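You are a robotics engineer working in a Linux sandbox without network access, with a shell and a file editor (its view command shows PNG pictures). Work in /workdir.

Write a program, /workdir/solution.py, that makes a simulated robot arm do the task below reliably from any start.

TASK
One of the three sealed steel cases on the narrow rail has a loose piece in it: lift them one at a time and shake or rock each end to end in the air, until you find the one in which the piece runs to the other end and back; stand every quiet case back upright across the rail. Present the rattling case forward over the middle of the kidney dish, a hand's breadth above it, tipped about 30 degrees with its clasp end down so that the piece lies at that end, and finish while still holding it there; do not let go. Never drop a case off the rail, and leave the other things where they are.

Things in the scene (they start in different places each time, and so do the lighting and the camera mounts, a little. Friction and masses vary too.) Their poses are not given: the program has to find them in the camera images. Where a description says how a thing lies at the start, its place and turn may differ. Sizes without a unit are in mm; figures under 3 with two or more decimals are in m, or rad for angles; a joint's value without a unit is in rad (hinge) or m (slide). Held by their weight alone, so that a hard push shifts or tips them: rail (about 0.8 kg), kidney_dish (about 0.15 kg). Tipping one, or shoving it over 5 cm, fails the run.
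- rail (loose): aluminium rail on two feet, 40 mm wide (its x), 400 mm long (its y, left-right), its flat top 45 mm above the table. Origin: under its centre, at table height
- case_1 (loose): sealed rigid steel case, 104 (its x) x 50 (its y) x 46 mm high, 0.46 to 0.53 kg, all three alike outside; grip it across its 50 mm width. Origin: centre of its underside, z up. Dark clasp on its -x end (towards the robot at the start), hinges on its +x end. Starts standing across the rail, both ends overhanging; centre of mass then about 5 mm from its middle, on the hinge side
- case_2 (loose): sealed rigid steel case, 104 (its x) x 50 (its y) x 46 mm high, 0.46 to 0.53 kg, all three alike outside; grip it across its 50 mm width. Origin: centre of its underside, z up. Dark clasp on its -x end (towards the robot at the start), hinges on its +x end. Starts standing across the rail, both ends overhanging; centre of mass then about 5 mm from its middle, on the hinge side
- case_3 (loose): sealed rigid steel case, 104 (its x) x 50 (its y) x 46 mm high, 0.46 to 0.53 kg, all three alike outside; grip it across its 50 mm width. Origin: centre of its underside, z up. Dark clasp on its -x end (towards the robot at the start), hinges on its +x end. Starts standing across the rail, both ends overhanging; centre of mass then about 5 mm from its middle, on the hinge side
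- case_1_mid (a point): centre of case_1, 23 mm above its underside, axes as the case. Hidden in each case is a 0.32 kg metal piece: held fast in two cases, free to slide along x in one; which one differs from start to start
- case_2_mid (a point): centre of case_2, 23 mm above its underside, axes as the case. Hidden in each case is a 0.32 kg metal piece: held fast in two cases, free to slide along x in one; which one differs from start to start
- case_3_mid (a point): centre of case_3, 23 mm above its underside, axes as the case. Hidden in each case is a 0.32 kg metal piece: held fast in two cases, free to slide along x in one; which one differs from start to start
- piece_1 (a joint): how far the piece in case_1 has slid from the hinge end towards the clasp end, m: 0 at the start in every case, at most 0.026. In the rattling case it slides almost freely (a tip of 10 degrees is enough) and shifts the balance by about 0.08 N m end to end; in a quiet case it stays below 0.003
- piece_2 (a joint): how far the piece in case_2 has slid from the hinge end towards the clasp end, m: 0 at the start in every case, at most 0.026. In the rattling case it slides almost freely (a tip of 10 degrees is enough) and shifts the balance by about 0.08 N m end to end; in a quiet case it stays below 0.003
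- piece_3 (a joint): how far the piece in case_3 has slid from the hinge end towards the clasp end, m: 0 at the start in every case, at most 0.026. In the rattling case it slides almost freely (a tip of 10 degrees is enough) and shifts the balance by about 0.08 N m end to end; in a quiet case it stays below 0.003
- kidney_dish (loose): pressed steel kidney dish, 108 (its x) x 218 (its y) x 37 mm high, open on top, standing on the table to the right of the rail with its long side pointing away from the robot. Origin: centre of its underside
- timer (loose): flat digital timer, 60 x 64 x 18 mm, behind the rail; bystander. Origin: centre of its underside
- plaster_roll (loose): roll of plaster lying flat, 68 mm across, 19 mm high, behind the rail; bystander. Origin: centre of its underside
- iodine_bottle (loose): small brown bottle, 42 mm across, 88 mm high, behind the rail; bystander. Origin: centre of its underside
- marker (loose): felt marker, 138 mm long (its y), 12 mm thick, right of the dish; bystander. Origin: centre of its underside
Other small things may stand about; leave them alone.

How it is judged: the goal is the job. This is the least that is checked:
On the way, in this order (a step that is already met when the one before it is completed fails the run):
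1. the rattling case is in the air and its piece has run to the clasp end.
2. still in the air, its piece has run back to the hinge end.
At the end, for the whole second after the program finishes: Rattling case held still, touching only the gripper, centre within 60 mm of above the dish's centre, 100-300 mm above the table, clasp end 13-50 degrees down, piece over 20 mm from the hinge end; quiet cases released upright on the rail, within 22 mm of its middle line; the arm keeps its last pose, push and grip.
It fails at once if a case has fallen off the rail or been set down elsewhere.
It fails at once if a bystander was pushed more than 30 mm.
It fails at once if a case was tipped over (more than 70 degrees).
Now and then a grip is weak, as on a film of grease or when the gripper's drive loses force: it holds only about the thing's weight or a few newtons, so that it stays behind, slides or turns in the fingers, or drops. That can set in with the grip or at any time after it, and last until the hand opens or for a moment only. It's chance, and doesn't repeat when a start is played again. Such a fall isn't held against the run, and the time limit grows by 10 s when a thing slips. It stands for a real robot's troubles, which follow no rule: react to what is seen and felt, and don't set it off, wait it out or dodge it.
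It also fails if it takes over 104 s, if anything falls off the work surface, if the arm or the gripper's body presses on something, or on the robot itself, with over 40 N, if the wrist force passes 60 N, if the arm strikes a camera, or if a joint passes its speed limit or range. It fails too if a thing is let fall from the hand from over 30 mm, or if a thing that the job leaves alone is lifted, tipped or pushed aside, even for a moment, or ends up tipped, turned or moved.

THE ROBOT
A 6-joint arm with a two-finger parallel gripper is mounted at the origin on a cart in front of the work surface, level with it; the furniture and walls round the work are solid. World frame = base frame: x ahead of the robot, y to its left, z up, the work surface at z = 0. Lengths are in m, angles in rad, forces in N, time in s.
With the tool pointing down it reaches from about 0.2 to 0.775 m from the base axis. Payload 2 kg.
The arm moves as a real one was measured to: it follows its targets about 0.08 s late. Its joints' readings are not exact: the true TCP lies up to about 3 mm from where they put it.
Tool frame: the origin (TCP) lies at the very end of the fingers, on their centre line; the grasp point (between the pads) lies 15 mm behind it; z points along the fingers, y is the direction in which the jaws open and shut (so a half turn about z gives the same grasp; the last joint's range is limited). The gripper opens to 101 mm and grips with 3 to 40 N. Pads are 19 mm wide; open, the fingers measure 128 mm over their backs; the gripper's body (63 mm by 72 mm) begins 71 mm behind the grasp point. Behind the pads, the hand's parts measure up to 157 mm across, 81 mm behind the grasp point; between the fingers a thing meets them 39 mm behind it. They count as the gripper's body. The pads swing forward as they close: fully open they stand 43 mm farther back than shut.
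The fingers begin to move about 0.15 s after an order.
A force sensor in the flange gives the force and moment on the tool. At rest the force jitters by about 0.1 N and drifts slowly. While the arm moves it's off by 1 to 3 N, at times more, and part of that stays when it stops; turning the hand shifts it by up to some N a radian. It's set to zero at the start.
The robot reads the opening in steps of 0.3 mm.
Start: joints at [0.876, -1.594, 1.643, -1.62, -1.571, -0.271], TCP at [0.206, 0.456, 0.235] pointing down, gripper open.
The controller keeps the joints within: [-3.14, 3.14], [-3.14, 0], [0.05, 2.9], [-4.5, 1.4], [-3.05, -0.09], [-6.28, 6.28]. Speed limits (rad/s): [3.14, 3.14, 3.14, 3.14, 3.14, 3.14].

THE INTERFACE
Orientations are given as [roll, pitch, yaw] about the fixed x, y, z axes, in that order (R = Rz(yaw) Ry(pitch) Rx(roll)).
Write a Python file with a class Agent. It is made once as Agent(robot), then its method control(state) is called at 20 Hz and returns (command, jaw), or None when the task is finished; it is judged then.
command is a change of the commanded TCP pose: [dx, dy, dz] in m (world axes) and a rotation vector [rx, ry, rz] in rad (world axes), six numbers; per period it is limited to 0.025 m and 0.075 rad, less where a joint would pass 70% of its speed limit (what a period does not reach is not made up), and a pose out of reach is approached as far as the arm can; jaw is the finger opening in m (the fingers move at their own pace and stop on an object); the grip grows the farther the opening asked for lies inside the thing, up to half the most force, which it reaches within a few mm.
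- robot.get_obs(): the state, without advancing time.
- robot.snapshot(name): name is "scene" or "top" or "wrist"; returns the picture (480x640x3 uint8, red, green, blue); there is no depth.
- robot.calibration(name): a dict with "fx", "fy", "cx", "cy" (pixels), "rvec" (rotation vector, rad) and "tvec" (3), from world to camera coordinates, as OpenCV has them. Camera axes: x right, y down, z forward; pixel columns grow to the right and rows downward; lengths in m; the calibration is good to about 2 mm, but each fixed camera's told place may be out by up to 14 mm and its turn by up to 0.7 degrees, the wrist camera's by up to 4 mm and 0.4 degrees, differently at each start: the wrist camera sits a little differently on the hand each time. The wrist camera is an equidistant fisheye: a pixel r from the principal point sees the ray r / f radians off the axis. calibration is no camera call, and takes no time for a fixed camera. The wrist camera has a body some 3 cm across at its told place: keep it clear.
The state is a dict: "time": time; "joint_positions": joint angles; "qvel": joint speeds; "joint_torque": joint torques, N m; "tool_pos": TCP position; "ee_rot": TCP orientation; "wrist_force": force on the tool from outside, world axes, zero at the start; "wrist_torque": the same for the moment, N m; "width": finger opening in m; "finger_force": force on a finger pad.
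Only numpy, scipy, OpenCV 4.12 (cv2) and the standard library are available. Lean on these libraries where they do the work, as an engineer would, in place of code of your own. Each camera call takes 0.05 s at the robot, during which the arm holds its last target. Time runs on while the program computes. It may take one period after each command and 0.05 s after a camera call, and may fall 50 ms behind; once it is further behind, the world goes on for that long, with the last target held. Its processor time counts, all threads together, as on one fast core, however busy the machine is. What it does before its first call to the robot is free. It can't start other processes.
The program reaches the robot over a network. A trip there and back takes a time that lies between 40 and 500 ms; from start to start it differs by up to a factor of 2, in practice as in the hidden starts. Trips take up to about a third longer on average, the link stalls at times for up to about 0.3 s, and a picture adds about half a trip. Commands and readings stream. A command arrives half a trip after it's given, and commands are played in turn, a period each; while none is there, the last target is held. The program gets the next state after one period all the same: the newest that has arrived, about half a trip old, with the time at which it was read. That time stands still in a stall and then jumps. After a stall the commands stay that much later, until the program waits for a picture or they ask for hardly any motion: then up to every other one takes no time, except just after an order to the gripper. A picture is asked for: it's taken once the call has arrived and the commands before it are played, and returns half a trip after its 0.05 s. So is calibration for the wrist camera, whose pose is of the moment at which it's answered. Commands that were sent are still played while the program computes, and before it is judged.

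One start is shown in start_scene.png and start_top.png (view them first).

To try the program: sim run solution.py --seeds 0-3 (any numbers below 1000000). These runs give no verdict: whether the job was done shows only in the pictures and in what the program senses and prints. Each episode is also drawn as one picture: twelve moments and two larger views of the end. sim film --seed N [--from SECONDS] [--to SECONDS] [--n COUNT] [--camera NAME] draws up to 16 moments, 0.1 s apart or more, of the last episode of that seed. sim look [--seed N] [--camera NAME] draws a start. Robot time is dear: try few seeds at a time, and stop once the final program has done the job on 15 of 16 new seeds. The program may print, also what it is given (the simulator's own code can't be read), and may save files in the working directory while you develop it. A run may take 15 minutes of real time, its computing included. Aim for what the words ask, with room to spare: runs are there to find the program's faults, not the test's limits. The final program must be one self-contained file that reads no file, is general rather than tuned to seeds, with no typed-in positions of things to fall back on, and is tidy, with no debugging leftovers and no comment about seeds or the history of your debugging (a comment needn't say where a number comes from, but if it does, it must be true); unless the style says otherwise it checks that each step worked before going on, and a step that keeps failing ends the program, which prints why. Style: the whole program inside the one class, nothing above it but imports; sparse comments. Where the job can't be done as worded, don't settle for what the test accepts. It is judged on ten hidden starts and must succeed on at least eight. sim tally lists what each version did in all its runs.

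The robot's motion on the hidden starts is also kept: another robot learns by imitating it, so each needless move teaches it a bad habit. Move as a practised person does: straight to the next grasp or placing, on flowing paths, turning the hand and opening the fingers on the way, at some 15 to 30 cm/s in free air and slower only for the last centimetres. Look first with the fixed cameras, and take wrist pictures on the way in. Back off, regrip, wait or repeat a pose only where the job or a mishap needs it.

View /workdir/start_scene.png

View /workdir/start_top.png

```bash
cd /workdir; ls -la; sim --help; sim run --help; sim look --help; sim film --help; nproc; python3 -c "import cv2,scipy,numpy;print(cv2.__version__,scipy.__version__,numpy.__version__)"
```

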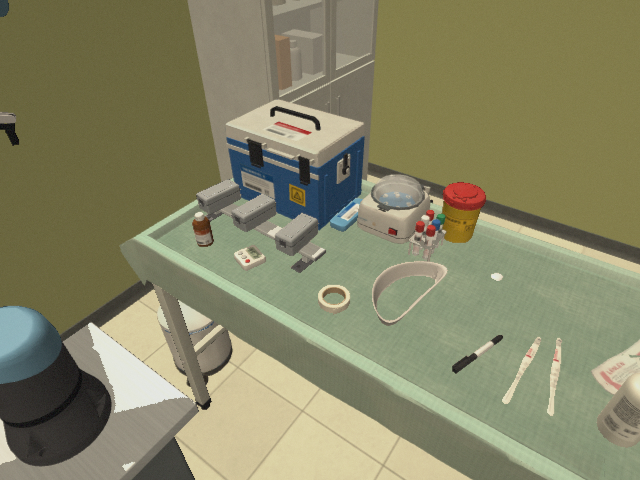

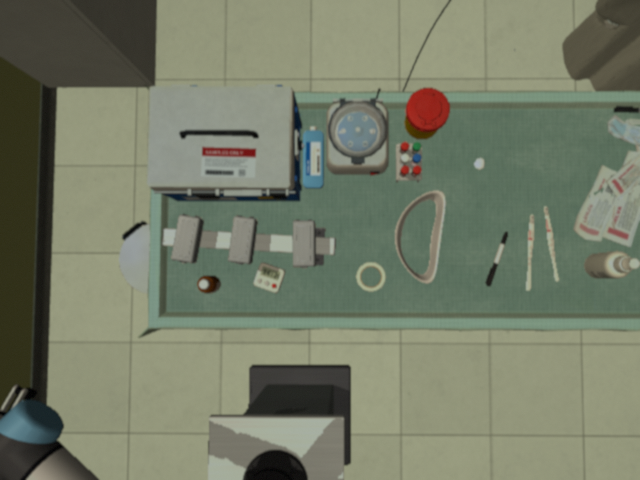

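```text
total 788
drwxr-xr-x  3 agent agent   4096 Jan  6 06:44 .
drwxr-xr-x 23 root  root    4096 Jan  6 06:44 ..
drwxr-xr-x  2 agent agent   4096 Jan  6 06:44 pics
-rw-r--r--  1 agent agent 465331 Jan  1  1970 start_scene.png
-rw-r--r--  1 agent agent 324236 Jan  1  1970 start_top.png
usage: sim [-h] {run,look,film,tally} ...

positional arguments:
  {run,look,film,tally}

options:
  -h, --help            show this help message and exit
usage: sim run [-h] [--seeds SEEDS] [--film] program

positional arguments:
  program

options:
  -h, --help     show this help message and exit
  --seeds SEEDS
  --film
usage: sim look [-h] [--seed SEED] [--camera CAMERA]

options:
  -h, --help       show this help message and exit
  --seed SEED
  --camera CAMERA
usage: sim film [-h] [--seed SEED] [--from START] [--to STOP] [--n N]
                [--camera CAMERA]

options:
  -h, --help       show this help message and exit
  --seed SEED
  --from START
  --to STOP
  --n N
  --camera CAMERA
4
4.12.0 1.16.1 2.3.5
```

```bash
cd /workdir; sim look --seed 1 --camera wrist; sim look --seed 2; sim tally; ls pics
cat > probe.py <<'E'
import numpy as np, cv2, pickle, time, os
class Agent:
    def __init__(s, robot):
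        s.r=robot
    def control(s, st):
        d={'st':st}
        for n in ('top','scene','wrist'):
            d[n]=s.r.snapshot(n); d[n+'_c']=s.r.calibration(n)
            print(n,d[n+'_c'], s.r.get_obs()['time'])
        print(st)
        os.makedirs('data',exist_ok=True)
        k=len(os.listdir('data'))
        pickle.dump(d,open('data/s%d_%d.pkl'%(k,os.getpid()),'wb'))
        return None
E
sim run probe.py --seeds 0-7; ls data pics
```

```text
picture: /workdir/pics/look_1.png
picture: /workdir/pics/look_2.png
no runs yet
look_1.png
look_2.png
seed 0: ran (2.24 s)
  peaks (forces smoothed over 0.04 s; joint_speed as a share of its limit): {'wrist_N': 0.02, 'joint_speed': 0.0}
  printed:
    top {'fx': 592.0117513094945, 'fy': 592.0117513094945, 'cx': 338.5534118372406, 'cy': 243.04790018813358, 'rvec': array([ 2.19339484, -2.19993608,  0.05557734]), 'tvec': array([-0.13946341,  0.56927801,  1.36000995])} 0.1917
    scene {'fx': 427.1124485859536, 'fy': 427.1124485859536, 'cx': 322.620577339079, 'cy': 245.4105227310453, 'rvec': array([ 2.05375292, -1.08369193,  0.45862697]), 'tvec': array([-0.4495274 ,  0.28439487,  0.71843591])} 0.4417
    wrist {'fx': 371.64829954431775, 'fy': 371.64829954431775, 'cx': 314.43998091912476, 'cy': 242.84368716108222, 'rvec': array([-2.68501859,  0.57737096,  0.11604418]), 'tvec': array([0.0130839 , 0.38276225, 0.60755605])} 0.875
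    {'time': 0.0, 'joint_positions': array([ 0.8757  , -1.5939  ,  1.6434  , -1.6203  , -1.5708  , -0.271308]), 'qvel': array([ 9.30984759e-04, -3.89357001e-04, -1.12426725e-03, -6.98954065e-04,
           -1.08327783e-03,  4.34285146e-05]), 'joint_torque': array([ 3.50906631e-02, -2.15460193e+01, -2.25000685e+01, -2.44062787e+00,
           -6.17928446e-03,  1.71800406e-02]), 'tool_pos': array([0.20560116, 0.45576475, 0.23499387]), 'ee_rot': array([ 3.14158813e+00, -2.55445470e-06,  1.14700800e+00]), 'wrist_force': array([0., 0., 0.]), 'wrist_torque': array([-8.06386705e-05, -1.13461186e-03,  6.86338511e-04]), 'finger_force': 0.0, 'width': 0.10082}
seed 1: ran (2.4 s)
  peaks (forces smoothed over 0.04 s; joint_speed as a share of its limit): {'wrist_N': 0.02, 'joint_speed': 0.0}
  printed:
    top {'fx': 592.0117513094945, 'fy': 592.0117513094945, 'cx': 338.5534118372406, 'cy': 243.04790018813358, 'rvec': array([ 2.18781271, -2.22981779,  0.02966944]), 'tvec': array([-0.13921435,  0.52858309,  1.36257704])} 0.2083
    scene {'fx': 427.1124485859536, 'fy': 427.1124485859536, 'cx': 322.620577339079, 'cy': 245.4105227310453, 'rvec': array([ 2.06135635, -1.051607  ,  0.48506584]), 'tvec': array([-0.45663149,  0.29380935,  0.68772253])} 0.5333
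    wrist {'fx': 371.64829954431775, 'fy': 371.64829954431775, 'cx': 314.43998091912476, 'cy': 242.84368716108222, 'rvec': array([-2.68501844,  0.57737085,  0.11604448]), 'tvec': array([0.0130789 , 0.38276209, 0.60755415])} 1.0167
    {'time': 0.0, 'joint_positions': array([ 0.8757  , -1.5939  ,  1.6434  , -1.6203  , -1.5708  , -0.271296]), 'qvel': array([-0.00012399,  0.00035433, -0.00089926, -0.00012752,  0.00185238,
            0.00137456]), 'joint_torque': array([  0.0444142 , -21.60239864, -22.47878893,  -2.43424285,
             0.04133137,   0.04002015]), 'tool_pos': array([0.20560116, 0.45576475, 0.23499387]), 'ee_rot': array([ 3.14158813e+00, -2.55450898e-06,  1.14699600e+00]), 'wrist_force': array([0., 0., 0.]), 'wrist_torque': array([0.0131508 , 0.00876669, 0.00495536]), 'finger_force': 0.0, 'width': 0.10082}
seed 2: ran (2.2 s)
  peaks (forces smoothed over 0.04 s; joint_speed as a share of its limit): {'wrist_N': 0.02, 'joint_speed': 0.0}
  printed:
    top {'fx': 592.0117513094945, 'fy': 592.0117513094945, 'cx': 338.5534118372406, 'cy': 243.04790018813358, 'rvec': array([ 2.15850662, -2.22616833,  0.05008576]), 'tvec': array([-0.13475374,  0.56027929,  1.38770607])} 0.1833
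    scene {'fx': 427.1124485859536, 'fy': 427.1124485859536, 'cx': 322.620577339079, 'cy': 245.4105227310453, 'rvec': array([ 2.0736783 , -1.05405312,  0.48151226]), 'tvec': array([-0.45346814,  0.26879998,  0.71780079])} 0.4333
    wrist {'fx': 371.64829954431775, 'fy': 371.64829954431775, 'cx': 314.43998091912476, 'cy': 242.84368716108222, 'rvec': array([-2.68501856,  0.57737121,  0.11604426]), 'tvec': array([0.01307859, 0.38276816, 0.60755101])} 0.825
    {'time': 0.0, 'joint_positions': array([ 0.8757  , -1.5939  ,  1.6434  , -1.6203  , -1.5708  , -0.271296]), 'qvel': array([-0.00031423, -0.00059817,  0.00137362,  0.00048641,  0.00111317,
           -0.00107834]), 'joint_torque': array([ 3.52451172e-02, -2.16402975e+01, -2.25017487e+01, -2.44148499e+00,
           -2.27802206e-03, -3.09882994e-02]), 'tool_pos': array([0.20560116, 0.45576475, 0.23499387]), 'ee_rot': array([ 3.14158813e+00, -2.55450898e-06,  1.14699600e+00]), 'wrist_force': array([0., 0., 0.]), 'wrist_torque': array([-0.00020188,  0.00191052,  0.00144071]), 'finger_force': 0.0, 'width': 0.10082}
seed 3: ran (2.43 s)
  peaks (forces smoothed over 0.04 s; joint_speed as a share of its limit): {'wrist_N': 0.02, 'joint_speed': 0.0}
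  printed:
    top {'fx': 592.0117513094945, 'fy': 592.0117513094945, 'cx': 338.5534118372406, 'cy': 243.04790018813358, 'rvec': array([ 2.19190219, -2.21877075,  0.03893172]), 'tvec': array([-0.15490119,  0.546864  ,  1.38913025])} 0.225
    scene {'fx': 427.1124485859536, 'fy': 427.1124485859536, 'cx': 322.620577339079, 'cy': 245.4105227310453, 'rvec': array([ 2.09864802, -0.99439879,  0.49173543]), 'tvec': array([-0.45233777,  0.26626413,  0.71267207])} 0.5417
    wrist {'fx': 371.64829954431775, 'fy': 371.64829954431775, 'cx': 314.43998091912476, 'cy': 242.84368716108222, 'rvec': array([-2.68501871,  0.57737106,  0.11604414]), 'tvec': array([0.01308273, 0.38276269, 0.60755543])} 1.0417
    {'time': 0.0, 'joint_positions': array([ 0.8757  , -1.5939  ,  1.6434  , -1.6203  , -1.5708  , -0.271296]), 'qvel': array([-0.00056547,  0.00084764,  0.00057044,  0.00079009, -0.0001126 ,
           -0.00072008]), 'joint_torque': array([-7.39932924e-04, -2.17039713e+01, -2.25114348e+01, -2.39324927e+00,
            1.80106694e-02, -6.18350305e-03]), 'tool_pos': array([0.20560116, 0.45576475, 0.23499387]), 'ee_rot': array([ 3.14158813e+00, -2.55450898e-06,  1.14699600e+00]), 'wrist_force': array([0., 0., 0.]), 'wrist_torque': array([-0.01035289,  0.00162155,  0.00789227]), 'finger_force': 0.0, 'width': 0.10082}
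seed 4: ran (2.29 s)
  peaks (forces smoothed over 0.04 s; joint_speed as a share of its limit): {'wrist_N': 0.02, 'joint_speed': 0.0}
  printed:
    top {'fx': 592.0117513094945, 'fy': 592.0117513094945, 'cx': 338.5534118372406, 'cy': 243.04790018813358, 'rvec': array([ 2.15595798, -2.23959767,  0.06450713]), 'tvec': array([-0.1390935 ,  0.57043918,  1.34028553])} 0.2083
    scene {'fx': 427.1124485859536, 'fy': 427.1124485859536, 'cx': 322.620577339079, 'cy': 245.4105227310453, 'rvec': array([ 2.09719261, -1.07440166,  0.47838725]), 'tvec': array([-0.45253616,  0.28449354,  0.71624213])} 0.4667
    wrist {'fx': 371.64829954431775, 'fy': 371.64829954431775, 'cx': 314.43998091912476, 'cy': 242.84368716108222, 'rvec': array([-2.68501869,  0.57737099,  0.11604416]), 'tvec': array([0.01307652, 0.38276088, 0.60755412])} 0.9167
    {'time': 0.0, 'joint_positions': array([ 0.8757  , -1.5939  ,  1.6434  , -1.6203  , -1.5708  , -0.271296]), 'qvel': array([ 1.37193643e-06,  4.46652418e-04, -3.04437685e-05, -7.44991760e-04,
           -5.15353332e-04,  4.06321624e-04]), 'joint_torque': array([  0.02774702, -21.67365665, -22.51162737,  -2.42443496,
            -0.04072863,  -0.02354544]), 'tool_pos': array([0.20560116, 0.45576475, 0.23499387]), 'ee_rot': array([ 3.14158813e+00, -2.55450898e-06,  1.14699600e+00]), 'wrist_force': array([0., 0., 0.]), 'wrist_torque': array([ 0.00183652, -0.00343491,  0.01607368]), 'finger_force': 0.0, 'width': 0.10082}
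seed 5: ran (2.18 s)
  peaks (forces smoothed over 0.04 s; joint_speed as a share of its limit): {'wrist_N': 0.02, 'joint_speed': 0.0}
  printed:
    top {'fx': 592.0117513094945, 'fy': 592.0117513094945, 'cx': 338.5534118372406, 'cy': 243.04790018813358, 'rvec': array([ 2.16484488, -2.22007697,  0.06942518]), 'tvec': array([-0.14348973,  0.55798128,  1.37001342])} 0.1833
    scene {'fx': 427.1124485859536, 'fy': 427.1124485859536, 'cx': 322.620577339079, 'cy': 245.4105227310453, 'rvec': array([ 2.03761133, -1.06761864,  0.49784532]), 'tvec': array([-0.44584454,  0.31335726,  0.67918063])} 0.4333
    wrist {'fx': 371.64829954431775, 'fy': 371.64829954431775, 'cx': 314.43998091912476, 'cy': 242.84368716108222, 'rvec': array([-2.68501848,  0.57737081,  0.11604437]), 'tvec': array([0.01308207, 0.38276797, 0.60755224])} 0.8167
    {'time': 0.0, 'joint_positions': array([ 0.8757  , -1.5939  ,  1.6434  , -1.6203  , -1.5708  , -0.271308]), 'qvel': array([ 5.82651106e-04,  1.69545717e-03, -3.40274406e-04, -1.42565317e-03,
            6.58960065e-04,  1.94419081e-05]), 'joint_torque': array([ 3.19998009e-02, -2.17524568e+01, -2.25546914e+01, -2.40461838e+00,
           -5.22681639e-02,  1.99988368e-02]), 'tool_pos': array([0.20560116, 0.45576475, 0.23499387]), 'ee_rot': array([ 3.14158813e+00, -2.55445470e-06,  1.14700800e+00]), 'wrist_force': array([0., 0., 0.]), 'wrist_torque': array([-0.01546917, -0.00544068, -0.00131974]), 'finger_force': 0.0, 'width': 0.10082}
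seed 6: ran (2.73 s)
  peaks (forces smoothed over 0.04 s; joint_speed as a share of its limit): {'wrist_N': 0.02, 'joint_speed': 0.0}
  printed:
    top {'fx': 592.0117513094945, 'fy': 592.0117513094945, 'cx': 338.5534118372406, 'cy': 243.04790018813358, 'rvec': array([ 2.22650064, -2.16707303,  0.05330932]), 'tvec': array([-0.18236633,  0.53826696,  1.38342062])} 0.275
    scene {'fx': 427.1124485859536, 'fy': 427.1124485859536, 'cx': 322.620577339079, 'cy': 245.4105227310453, 'rvec': array([ 2.06387793, -1.07349975,  0.47520929]), 'tvec': array([-0.44273339,  0.3184936 ,  0.70304334])} 0.6667
    wrist {'fx': 371.64829954431775, 'fy': 371.64829954431775, 'cx': 314.43998091912476, 'cy': 242.84368716108222, 'rvec': array([-2.68501859,  0.57737114,  0.11604424]), 'tvec': array([0.01307994, 0.3827616 , 0.6075549 ])} 1.3167
    {'time': 0.0, 'joint_positions': array([ 0.8757  , -1.5939  ,  1.6434  , -1.6203  , -1.5708  , -0.271296]), 'qvel': array([-0.00065662,  0.0014007 ,  0.00051588, -0.00086545, -0.00029997,
            0.00052014]), 'joint_torque': array([ 1.43775640e-02, -2.16781946e+01, -2.25045934e+01, -2.38414360e+00,
            3.88693972e-02,  1.92076365e-02]), 'tool_pos': array([0.20560116, 0.45576475, 0.23499387]), 'ee_rot': array([ 3.14158813e+00, -2.55450898e-06,  1.14699600e+00]), 'wrist_force': array([0., 0., 0.]), 'wrist_torque': array([ 0.00191333, -0.01035221,  0.00713823]), 'finger_force': 0.0, 'width': 0.10082}
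seed 7: ran (2.44 s)
  peaks (forces smoothed over 0.04 s; joint_speed as a share of its limit): {'wrist_N': 0.02, 'joint_speed': 0.0}
  printed:
    top {'fx': 592.0117513094945, 'fy': 592.0117513094945, 'cx': 338.5534118372406, 'cy': 243.04790018813358, 'rvec': array([ 2.20175278, -2.2279032 ,  0.07321988]), 'tvec': array([-0.17362902,  0.54480165,  1.35021409])} 0.225
    scene {'fx': 427.1124485859536, 'fy': 427.1124485859536, 'cx': 322.620577339079, 'cy': 245.4105227310453, 'rvec': array([ 2.01684974, -1.08930902,  0.50526867]), 'tvec': array([-0.44945518,  0.30288055,  0.69286031])} 0.55
    wrist {'fx': 371.64829954431775, 'fy': 371.64829954431775, 'cx': 314.43998091912476, 'cy': 242.84368716108222, 'rvec': array([-2.68501861,  0.57737109,  0.11604409]), 'tvec': array([0.01307274, 0.38275792, 0.60755424])} 1.0417
    {'time': 0.0, 'joint_positions': array([ 0.8757  , -1.5939  ,  1.6434  , -1.6203  , -1.5708  , -0.271308]), 'qvel': array([-4.40241175e-04,  1.43024852e-04,  4.84093029e-04,  7.33685518e-05,
            1.45377087e-03, -8.38414484e-04]), 'joint_torque': array([  0.02663061, -21.6297199 , -22.53944185,  -2.3431407 ,
            -0.0352222 ,  -0.05980994]), 'tool_pos': array([0.20560116, 0.45576475, 0.23499387]), 'ee_rot': array([ 3.14158813e+00, -2.55445470e-06,  1.14700800e+00]), 'wrist_force': array([0., 0., 0.]), 'wrist_torque': array([ 0.0121993 , -0.00425216, -0.01126366]), 'finger_force': 0.0, 'width': 0.10082}
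8 run
data:
s0_905.pkl
s1_907.pkl
s2_904.pkl
s3_906.pkl
s4_936.pkl
s5_939.pkl
s6_942.pkl
s7_945.pkl

pics:
look_1.png
look_2.png
```

```bash
cd /workdir; cat > mk.py <<'E'
import pickle,glob,cv2,numpy as np
D=[pickle.load(open(f,'rb')) for f in sorted(glob.glob('data/s*.pkl'))]
def grid(L,n): return np.vstack([np.hstack(L[i:i+n]) for i in range(0,len(L),n)])
cv2.imwrite('top.png',grid([cv2.resize(d['top'][130:350,110:510,::-1],None,fx=2,fy=2,interpolation=cv2.INTER_CUBIC) for d in D],2))
cv2.imwrite('scene.png',grid([cv2.resize(d['scene'][130:350,110:510,::-1],None,fx=2,fy=2,interpolation=cv2.INTER_CUBIC) for d in D],2))
cv2.imwrite('wrist.png',grid([d['wrist'][...,::-1] for d in D[:4]],2))
from scipy.spatial.transform import Rotation as R
for d in D[:3]:
  for n in ('top','scene','wrist'):
    c=d[n+'_c'];Rc=R.from_rotvec(c['rvec']).as_matrix();p=-Rc.T@c['tvec'];print(n,p)
Rt=R.from_euler('xyz',d['st']['ee_rot']).as_matrix()
print(Rt.T@(p-d['st']['tool_pos']),Rt.T@Rc.T)
E
python3 mk.py
```

View /workdir/top.png

View /workdir/scene.png

View /workdir/wrist.png

```text
top [ 0.48373253 -0.15887937  1.41370428]
scene [-0.03020088 -0.58665638  0.66936309]
wrist [0.23001147 0.54327407 0.40957143]
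top [ 0.49044747 -0.14752896  1.37589731]
scene [-0.00334032 -0.57208063  0.66371012]
wrist [0.23000938 0.54327032 0.40957657]
top [ 0.50056545 -0.13985824  1.38673302]
scene [-0.02297235 -0.59280225  0.66870267]
wrist [0.2300051  0.54327314 0.40957837]
[ 0.08980294 -0.01373901 -0.17458433] [[ 3.85809035e-04 -9.20431888e-01 -3.90902788e-01]
 [ 9.99999371e-01 -5.65386962e-05  1.12009641e-03]
 [-1.05307359e-03 -3.90902975e-01  9.20431288e-01]]
```

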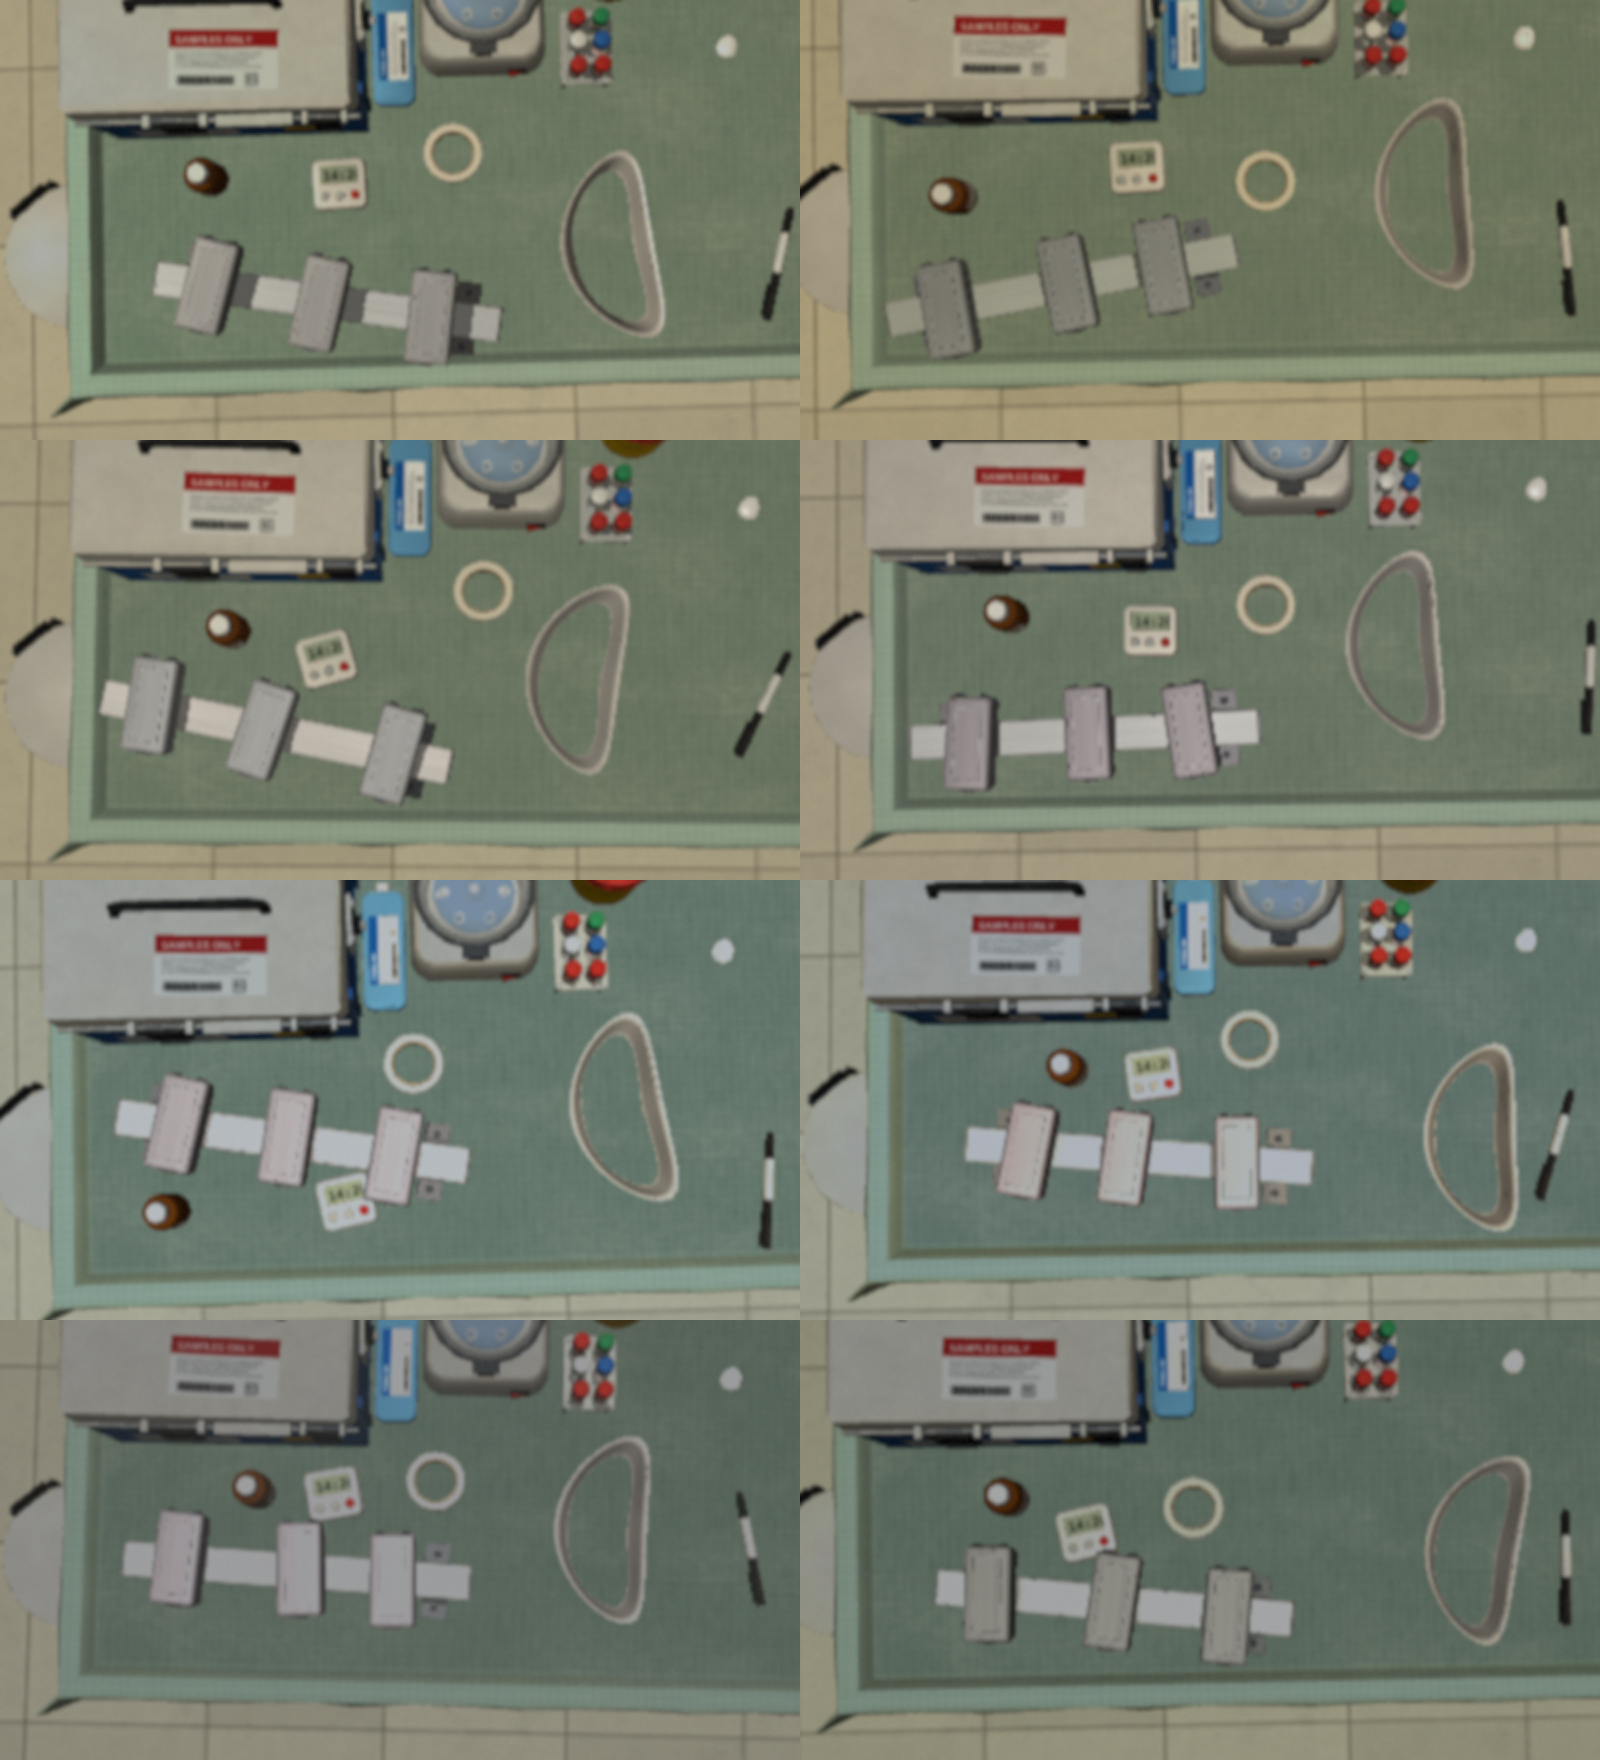

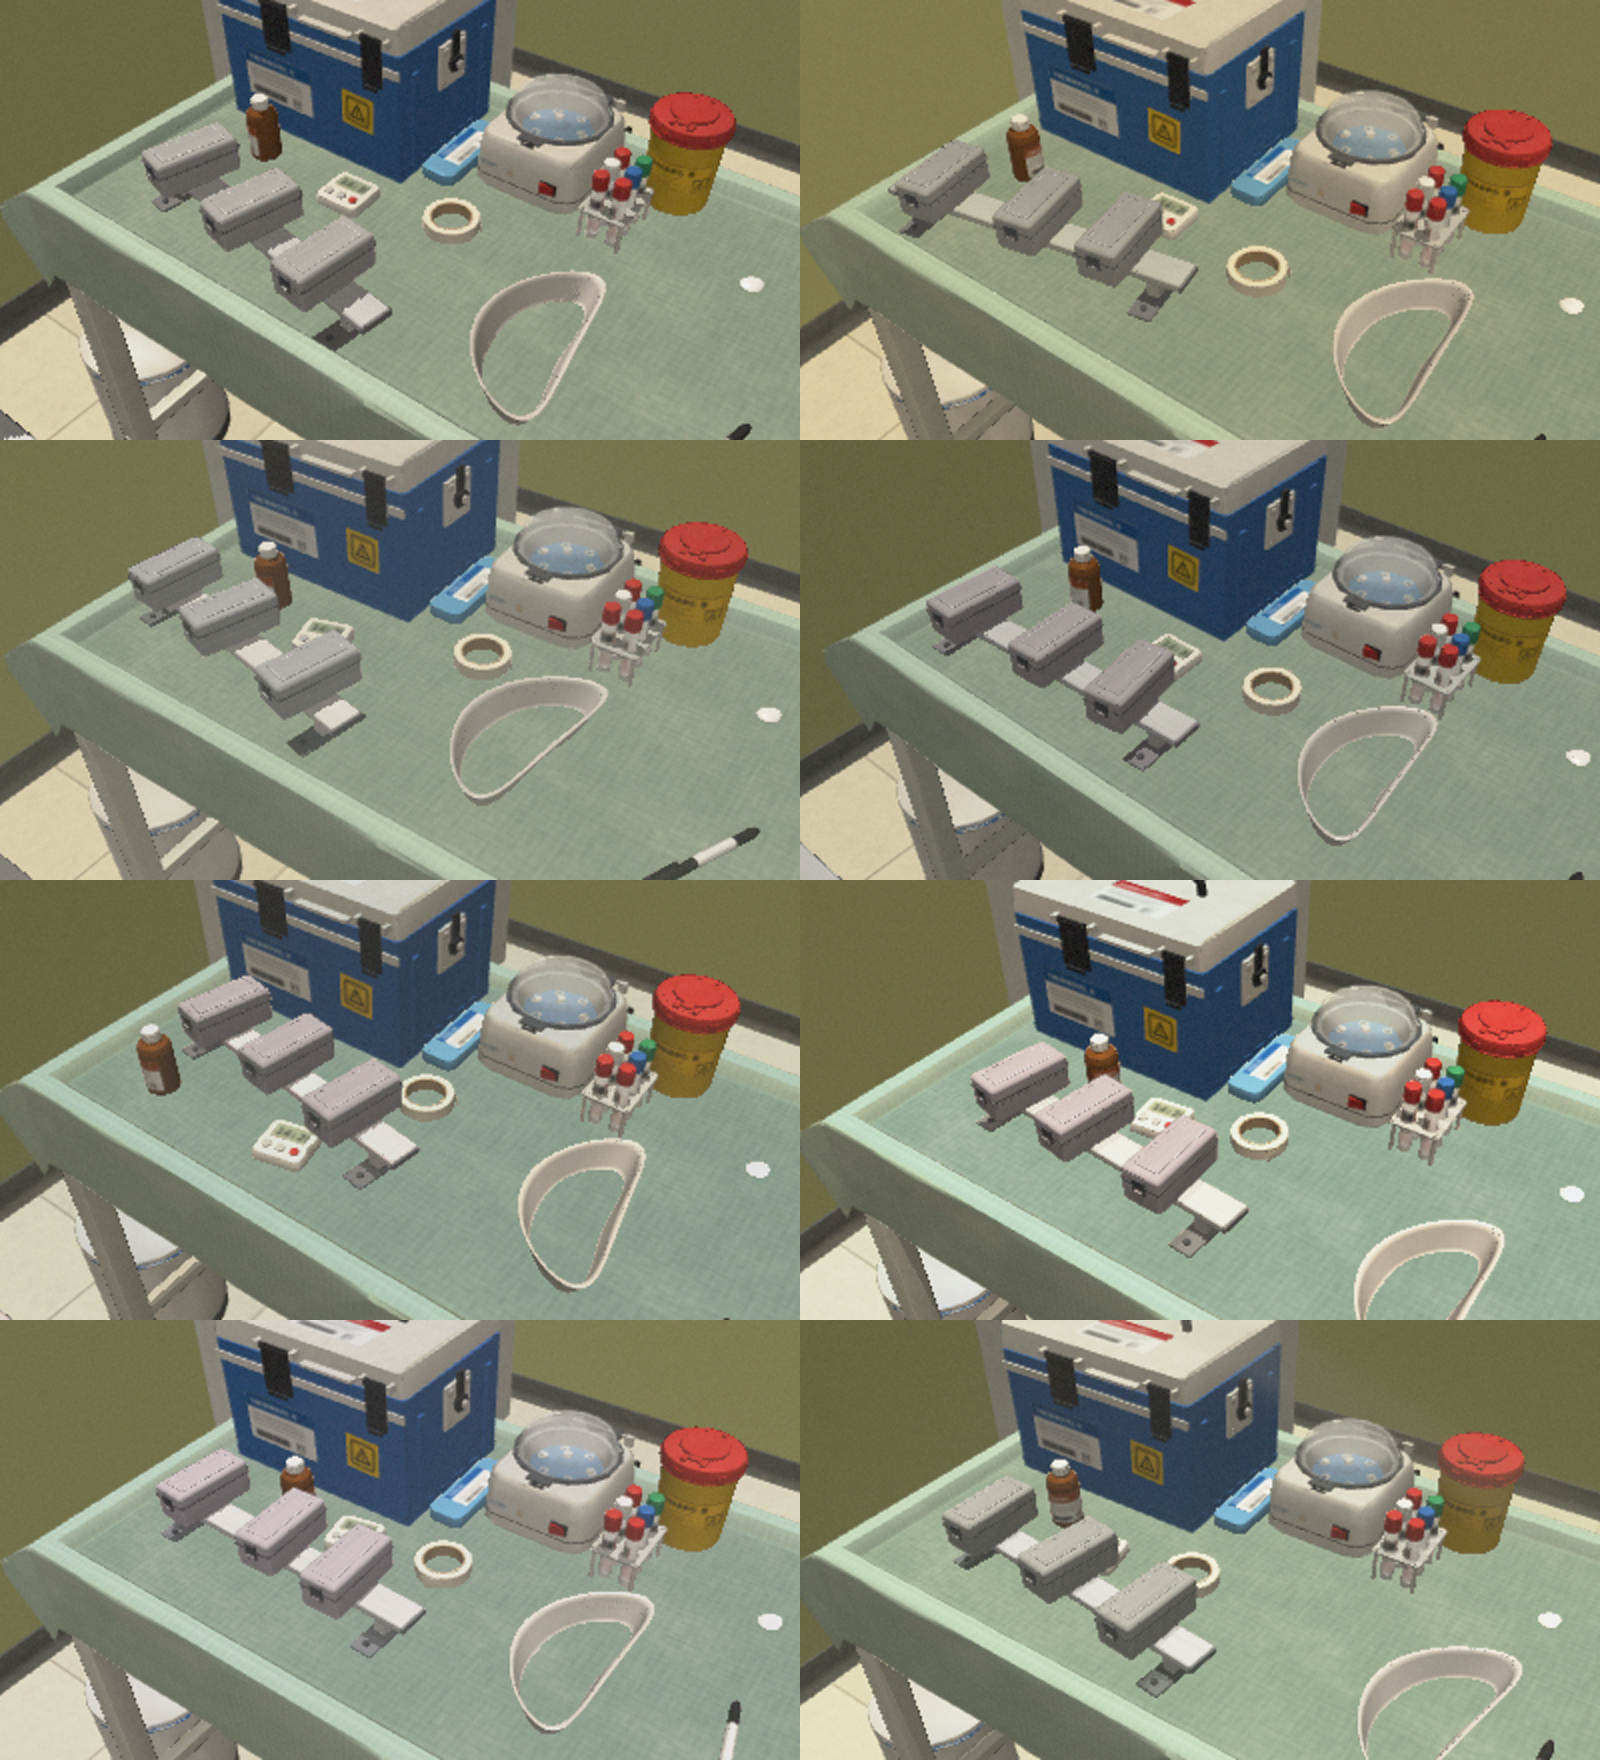

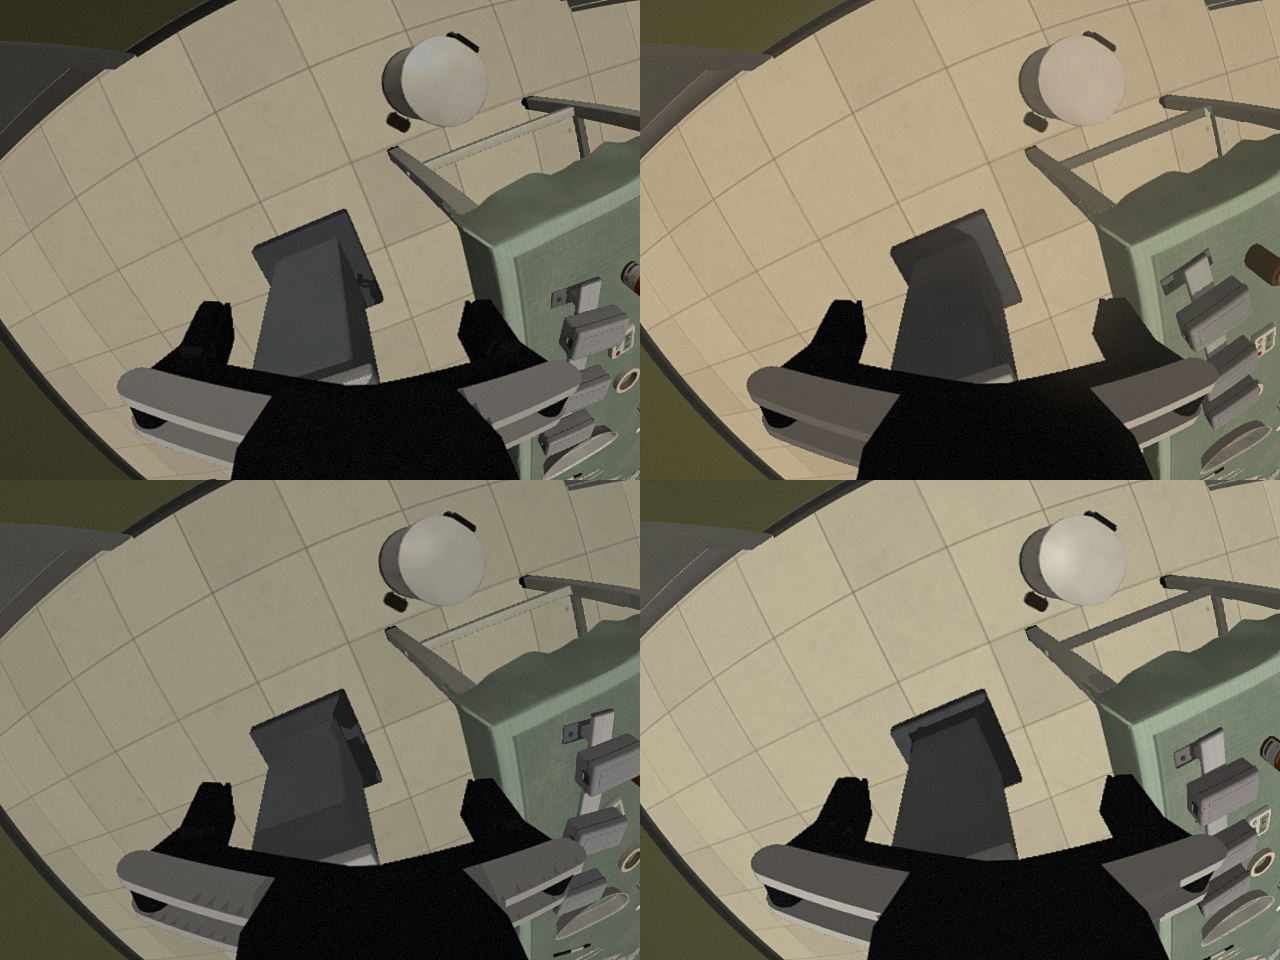

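```bash
cd /workdir; cat > t1.py <<'E'
import pickle,glob,cv2,numpy as np
from scipy.spatial.transform import Rotation as R
D=[pickle.load(open(f,'rb')) for f in sorted(glob.glob('data/s*.pkl'))]
def ray(c,u,v):
    Rc=R.from_rotvec(c['rvec']).as_matrix();p=-Rc.T@c['tvec'];d=Rc.T@np.array([(u-c['cx'])/c['fx'],(v-c['cy'])/c['fy'],1]);return p,d/np.linalg.norm(d)
def tri(*rs):
    A=sum(np.eye(3)-np.outer(d,d) for p,d in rs);b=sum((np.eye(3)-np.outer(d,d))@p for p,d in rs);return np.linalg.solve(A,b)
d=D[4]
cv2.imwrite('a.png',np.hstack([cv2.resize(d['top'][60:300,110:350,::-1],None,fx=3,fy=3),cv2.resize(d['scene'][60:300,160:400,::-1],None,fx=3,fy=3)]))
def rect(img,c,z,res=.002):
    xs=np.arange(.85,.2,-res);ys=np.arange(.45,-.6,-res)
    P=np.stack(list(np.meshgrid(xs,ys,indexing='ij'))+[np.full((len(xs),len(ys)),z)],-1)
    q=P@R.from_rotvec(c['rvec']).as_matrix().T+c['tvec']
    return cv2.remap(img,(q[...,0]/q[...,2]*c['fx']+c['cx']).astype('f4'),(q[...,1]/q[...,2]*c['fy']+c['cy']).astype('f4'),cv2.INTER_LINEAR)
L=[]
for d in D:
    im=np.log(rect(d['top'],d['top_c'],.091).astype('f4')+4)
    g=im[...,1]-(im[...,0]+im[...,2])/2
    ref=np.median(g[150:230,100:400]);print(ref)
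    L.append(np.clip((ref-g)/.2*200,0,255).astype('u1'))
def grid(L,n): return np.vstack([np.hstack(L[i:i+n]) for i in range(0,len(L),n)])
cv2.imwrite('b.png',grid(L,2))
E
python3 t1.py
```

View /workdir/a.png

View /workdir/b.png

```text
0.14506531
0.15436745
0.13439226
0.12380028
0.12705994
0.115756035
0.11150885
0.12662697
```

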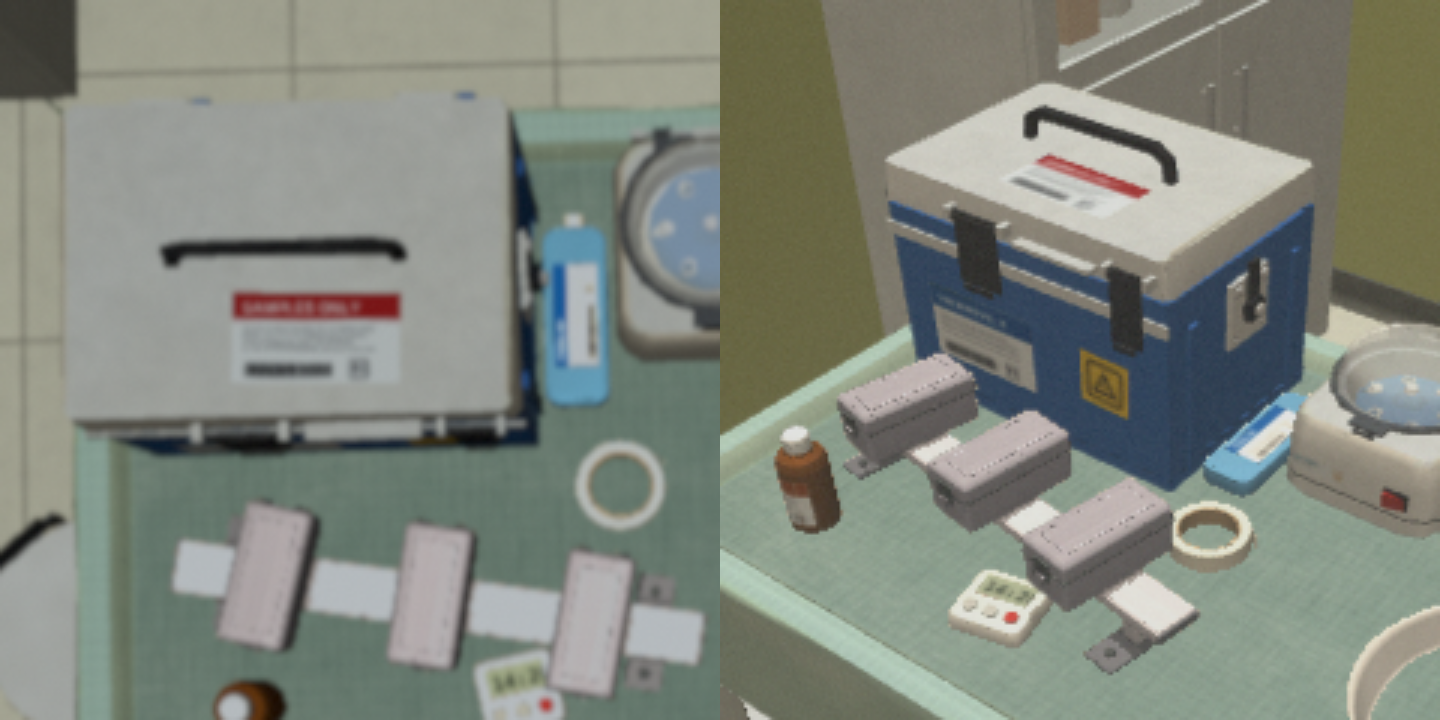

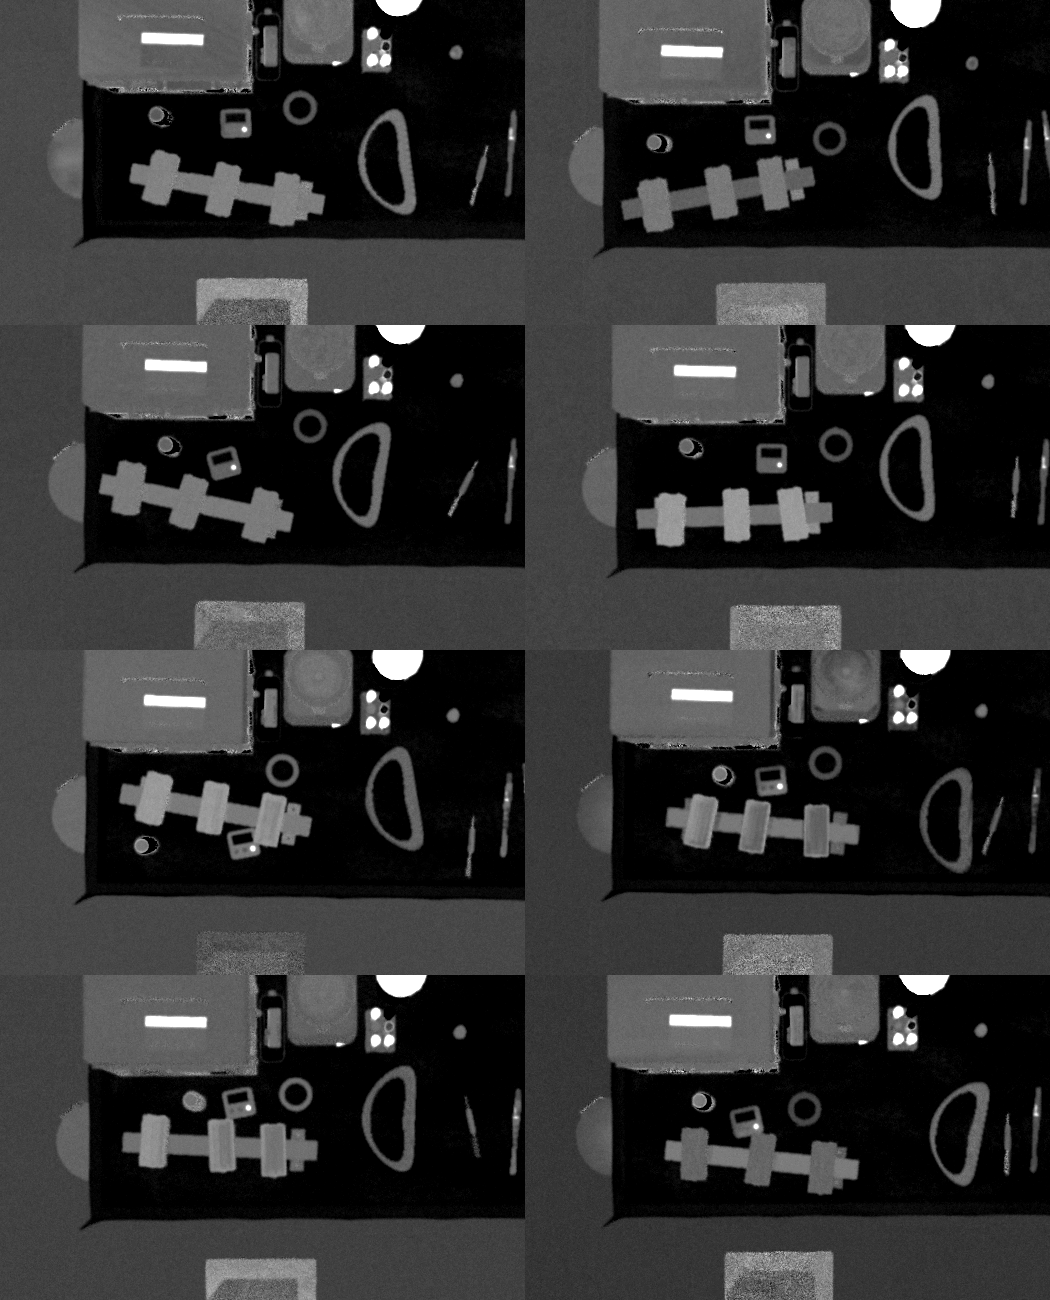

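```bash
cd /workdir; cat >> t1.py <<'E'
d=D[4]
for nm,t,s in [('lid front right',(507,410),(1167,262)),('lid front left',(75,418),(887,160)),('base fr',(538,443),(1172,488)),('case1 corner',(250,503),(940,353)),('handle',(400,245),(1168,152))]:
    print(nm,tri(ray(d['top_c'],t[0]/3+110,t[1]/3+60),ray(d['scene_c'],(s[0]-720)/3+160,s[1]/3+60)))
import time
res=.002
def mask(img,c,z):
    im=np.log(rect(img,c,z).astype('f4')+4)
    g=cv2.GaussianBlur(im[...,1]-(im[...,0]+im[...,2])/2,(0,0),.8)
    ref=np.median(g[150:230,100:400])
    return np.clip((ref-g-.02)/.05,0,1)
for d in D:
    t=time.process_time()
    m=mask(d['top'],d['top_c'],.08)
    k=np.arange(-40,41)*res
    X,Y=np.meshgrid(-k,-k,indexing='ij')
    S=[];A=np.radians(np.arange(-28,29,4))
    for a in A:
        u=abs(X*np.cos(a)+Y*np.sin(a));v=abs(-X*np.sin(a)+Y*np.cos(a))
        i=(u<.052)&(v<.026); ends=i&(u>.026)
        o=(u<.064)&(v<.042)&(u>.028)&~((u<.055)&(v<.029))
        S.append(cv2.filter2D(m,-1,(.5*i/i.sum()+.5*ends/ends.sum()-o/o.sum()).astype('f4')))
    S=np.array(S);B=S.max(0);out=[]
    for n in range(5):
        r,c=np.unravel_index(B.argmax(),B.shape);out.append((round(float(B[r,c]),2),round(.85-r*res,3),round(.45-c*res,3),int(np.degrees(A[S[:,r,c].argmax()]))));cv2.circle(B,(int(c),int(r)),30,0,-1)
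    print([tuple(map(float,o)) for o in out],time.process_time()-t)
E
python3 t1.py
```

```text
0.14506531
0.15436745
0.13439226
0.12380028
0.12705994
0.115756035
0.11150885
0.12662697
lid front right [ 0.65045807 -0.04899769  0.2223323 ]
lid front left [0.65176635 0.23486943 0.22287083]
base fr [ 0.65136629 -0.05103212  0.00987224]
case1 corner [0.60441436 0.15403524 0.09055094]
handle [0.75059035 0.01740722 0.25188876]
[(0.98, 0.472, 0.006, -16.0), (0.97, 0.494, 0.132, -16.0), (0.87, 0.452, -0.118, -8.0), (0.72, 0.758, -0.302, 0.0), (0.54, 0.718, -0.026, 0.0)] 0.12086598500000001
[(0.99, 0.466, 0.06, 12.0), (0.94, 0.44, 0.192, 8.0), (0.86, 0.484, -0.044, 8.0), (0.79, 0.85, -0.34, 0.0), (0.68, 0.734, -0.286, 0.0)] 0.11582636599999985
[(0.97, 0.524, 0.196, -8.0), (0.97, 0.496, 0.076, -20.0), (0.91, 0.47, -0.07, -16.0), (0.71, 0.752, -0.304, 0.0), (0.55, 0.712, -0.03, 0.0)] 0.122939613
[(0.99, 0.47, 0.03, 0.0), (0.93, 0.462, 0.162, -4.0), (0.85, 0.472, -0.084, 8.0), (0.7, 0.748, -0.316, 0.0), (0.62, 0.85, -0.364, 0.0)] 0.11179049799999996
[(0.98, 0.536, 0.028, -12.0), (0.94, 0.554, 0.146, -16.0), (0.74, 0.51, -0.104, 8.0), (0.7, 0.848, -0.356, -12.0), (0.68, 0.73, -0.298, 0.0)] 0.11598297599999996
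[(0.98, 0.498, -0.008, -8.0), (0.93, 0.508, 0.102, -12.0), (0.89, 0.488, -0.132, 0.0), (0.73, 0.85, -0.352, 0.0), (0.66, 0.742, -0.306, 0.0)] 0.11295948700000014
[(0.96, 0.518, 0.146, -4.0), (0.92, 0.5, -0.094, 0.0), (0.88, 0.51, 0.008, 0.0), (0.7, 0.744, -0.308, 0.0), (0.67, 0.85, -0.354, 0.0)] 0.11081646799999989
[(0.99, 0.492, 0.114, 0.0), (0.85, 0.466, -0.144, -4.0), (0.79, 0.482, -0.02, -8.0), (0.7, 0.75, -0.304, 0.0), (0.56, 0.85, -0.352, 0.0)] 0.10646055900000007
```

```bash
cd /workdir; cat > probe.py <<'E'
import numpy as np, cv2, pickle, time, os
from scipy.spatial.transform import Rotation as Rot
class Agent:
    def __init__(s, robot):
        s.r=robot; s.g=None; s.log=[]; s.pics=[]; s.jaw=.101; s.tag=''
    def control(s, st):
        s.st=st
        if s.g is None: s.g=s.run()
        c=next(s.g,None)
        s.log.append(dict(st,cmd=s.q.copy(),jaw=s.jaw,tag=s.tag))
        if c is None:
            pickle.dump((s.log,s.pics),open('data/p_%d.pkl'%os.getpid(),'wb'));print(os.getpid());return None
        return c,s.jaw
    def pose(s,q):
        R=Rot.from_euler('ZY',q[3:5])
        return q[:3]-R.apply([0,0,.018]),R*Rot.from_euler('y',np.pi)
    def step(s,q):
        p0,R0=s.pose(s.q);p1,R1=s.pose(q);s.q=q
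        return np.r_[p1-p0,(R1*R0.inv()).as_rotvec()]
    def move(s,q,T):
        q0=s.q.copy();n=int(T*20)
        for i in range(1,n+1): yield s.step(q0+(np.array(q)-q0)*(1-np.cos(np.pi*i/n))/2)
    def wait(s,T):
        for i in range(int(T*20)): yield np.zeros(6)
    def pic(s,n='wrist'):
        im=s.r.snapshot(n);o=s.r.get_obs();s.pics.append((n,im,s.r.calibration(n),o,s.tag));return im,s.pics[-1][2]
    def run(s):
        s.q=np.r_[s.st['tool_pos']+[0,0,.018],s.st['ee_rot'][2]-np.pi,0]
        img,c=s.pic('top');res=.002
        xs=np.arange(.85,.2,-res);ys=np.arange(.45,-.6,-res)
        P=np.stack(list(np.meshgrid(xs,ys,indexing='ij'))+[np.full((len(xs),len(ys)),.08)],-1)
        q=P@Rot.from_rotvec(c['rvec']).as_matrix().T+c['tvec']
        im=np.log(cv2.remap(img,(q[...,0]/q[...,2]*c['fx']+c['cx']).astype('f4'),(q[...,1]/q[...,2]*c['fy']+c['cy']).astype('f4'),1).astype('f4')+4)
        g=cv2.GaussianBlur(im[...,1]-(im[...,0]+im[...,2])/2,(0,0),.8)
        m=np.clip((np.median(g[150:230,100:400])-g-.02)/.05,0,1)
        k=np.arange(-40,41)*res
        X,Y=np.meshgrid(-k,-k,indexing='ij')
        S=[];A=np.radians(np.arange(-28,29,4))
        for a in A:
            u=abs(X*np.cos(a)+Y*np.sin(a));v=abs(-X*np.sin(a)+Y*np.cos(a))
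            i=(u<.052)&(v<.026); ends=i&(u>.026)
            o=(u<.064)&(v<.042)&(u>.028)&~((u<.055)&(v<.029))
            S.append(cv2.filter2D(m,-1,(.5*i/i.sum()+.5*ends/ends.sum()-o/o.sum()).astype('f4')))
        S=np.array(S);B=S.max(0);out=[];B[:110]=0
        for n in range(3):
            r,c=np.unravel_index(B.argmax(),B.shape);out.append((.85-r*res,.45-c*res,A[S[:,r,c].argmax()]));cv2.circle(B,(int(c),int(r)),30,0,-1)
        out.sort(key=lambda o:-o[1]);print(out)
        s.jaw=.085
        for j,(x,y,a) in enumerate(out):
            yield from s.move([x-.01,y,.16,a,0],2.7 if j==0 else .9)
            yield from s.wait(.15)
            s.pic()
E
sim run probe.py --seeds 0,4,7 | grep -v "^    \[" ; ls data pics
```

```text
seed 0: ran (7.87 s, 0.12 s of it while the program computed)
  peaks (forces smoothed over 0.04 s; joint_speed as a share of its limit): {'wrist_N': 0.98, 'joint_speed': 0.49}
  printed:
    1081
seed 4: ran (8.17 s, 0.14 s of it while the program computed)
  peaks (forces smoothed over 0.04 s; joint_speed as a share of its limit): {'wrist_N': 1.78, 'joint_speed': 0.48}
  printed:
    1082
seed 7: ran (8.25 s, 0.14 s of it while the program computed)
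  peaks (forces smoothed over 0.04 s; joint_speed as a share of its limit): {'wrist_N': 0.89, 'joint_speed': 0.55}
  printed:
    1083
seed 0 drawn, picture: /workdir/pics/film_11_0.png
seed 4 drawn, picture: /workdir/pics/film_11_4.png
seed 7 drawn, picture: /workdir/pics/film_11_7.png
3 run
data:
p_1081.pkl
p_1082.pkl
p_1083.pkl
s0_905.pkl
s1_907.pkl
s2_904.pkl
s3_906.pkl
s4_936.pkl
s5_939.pkl
s6_942.pkl
s7_945.pkl

pics:
film_11_0.png
film_11_4.png
film_11_7.png
look_1.png
look_2.png
```

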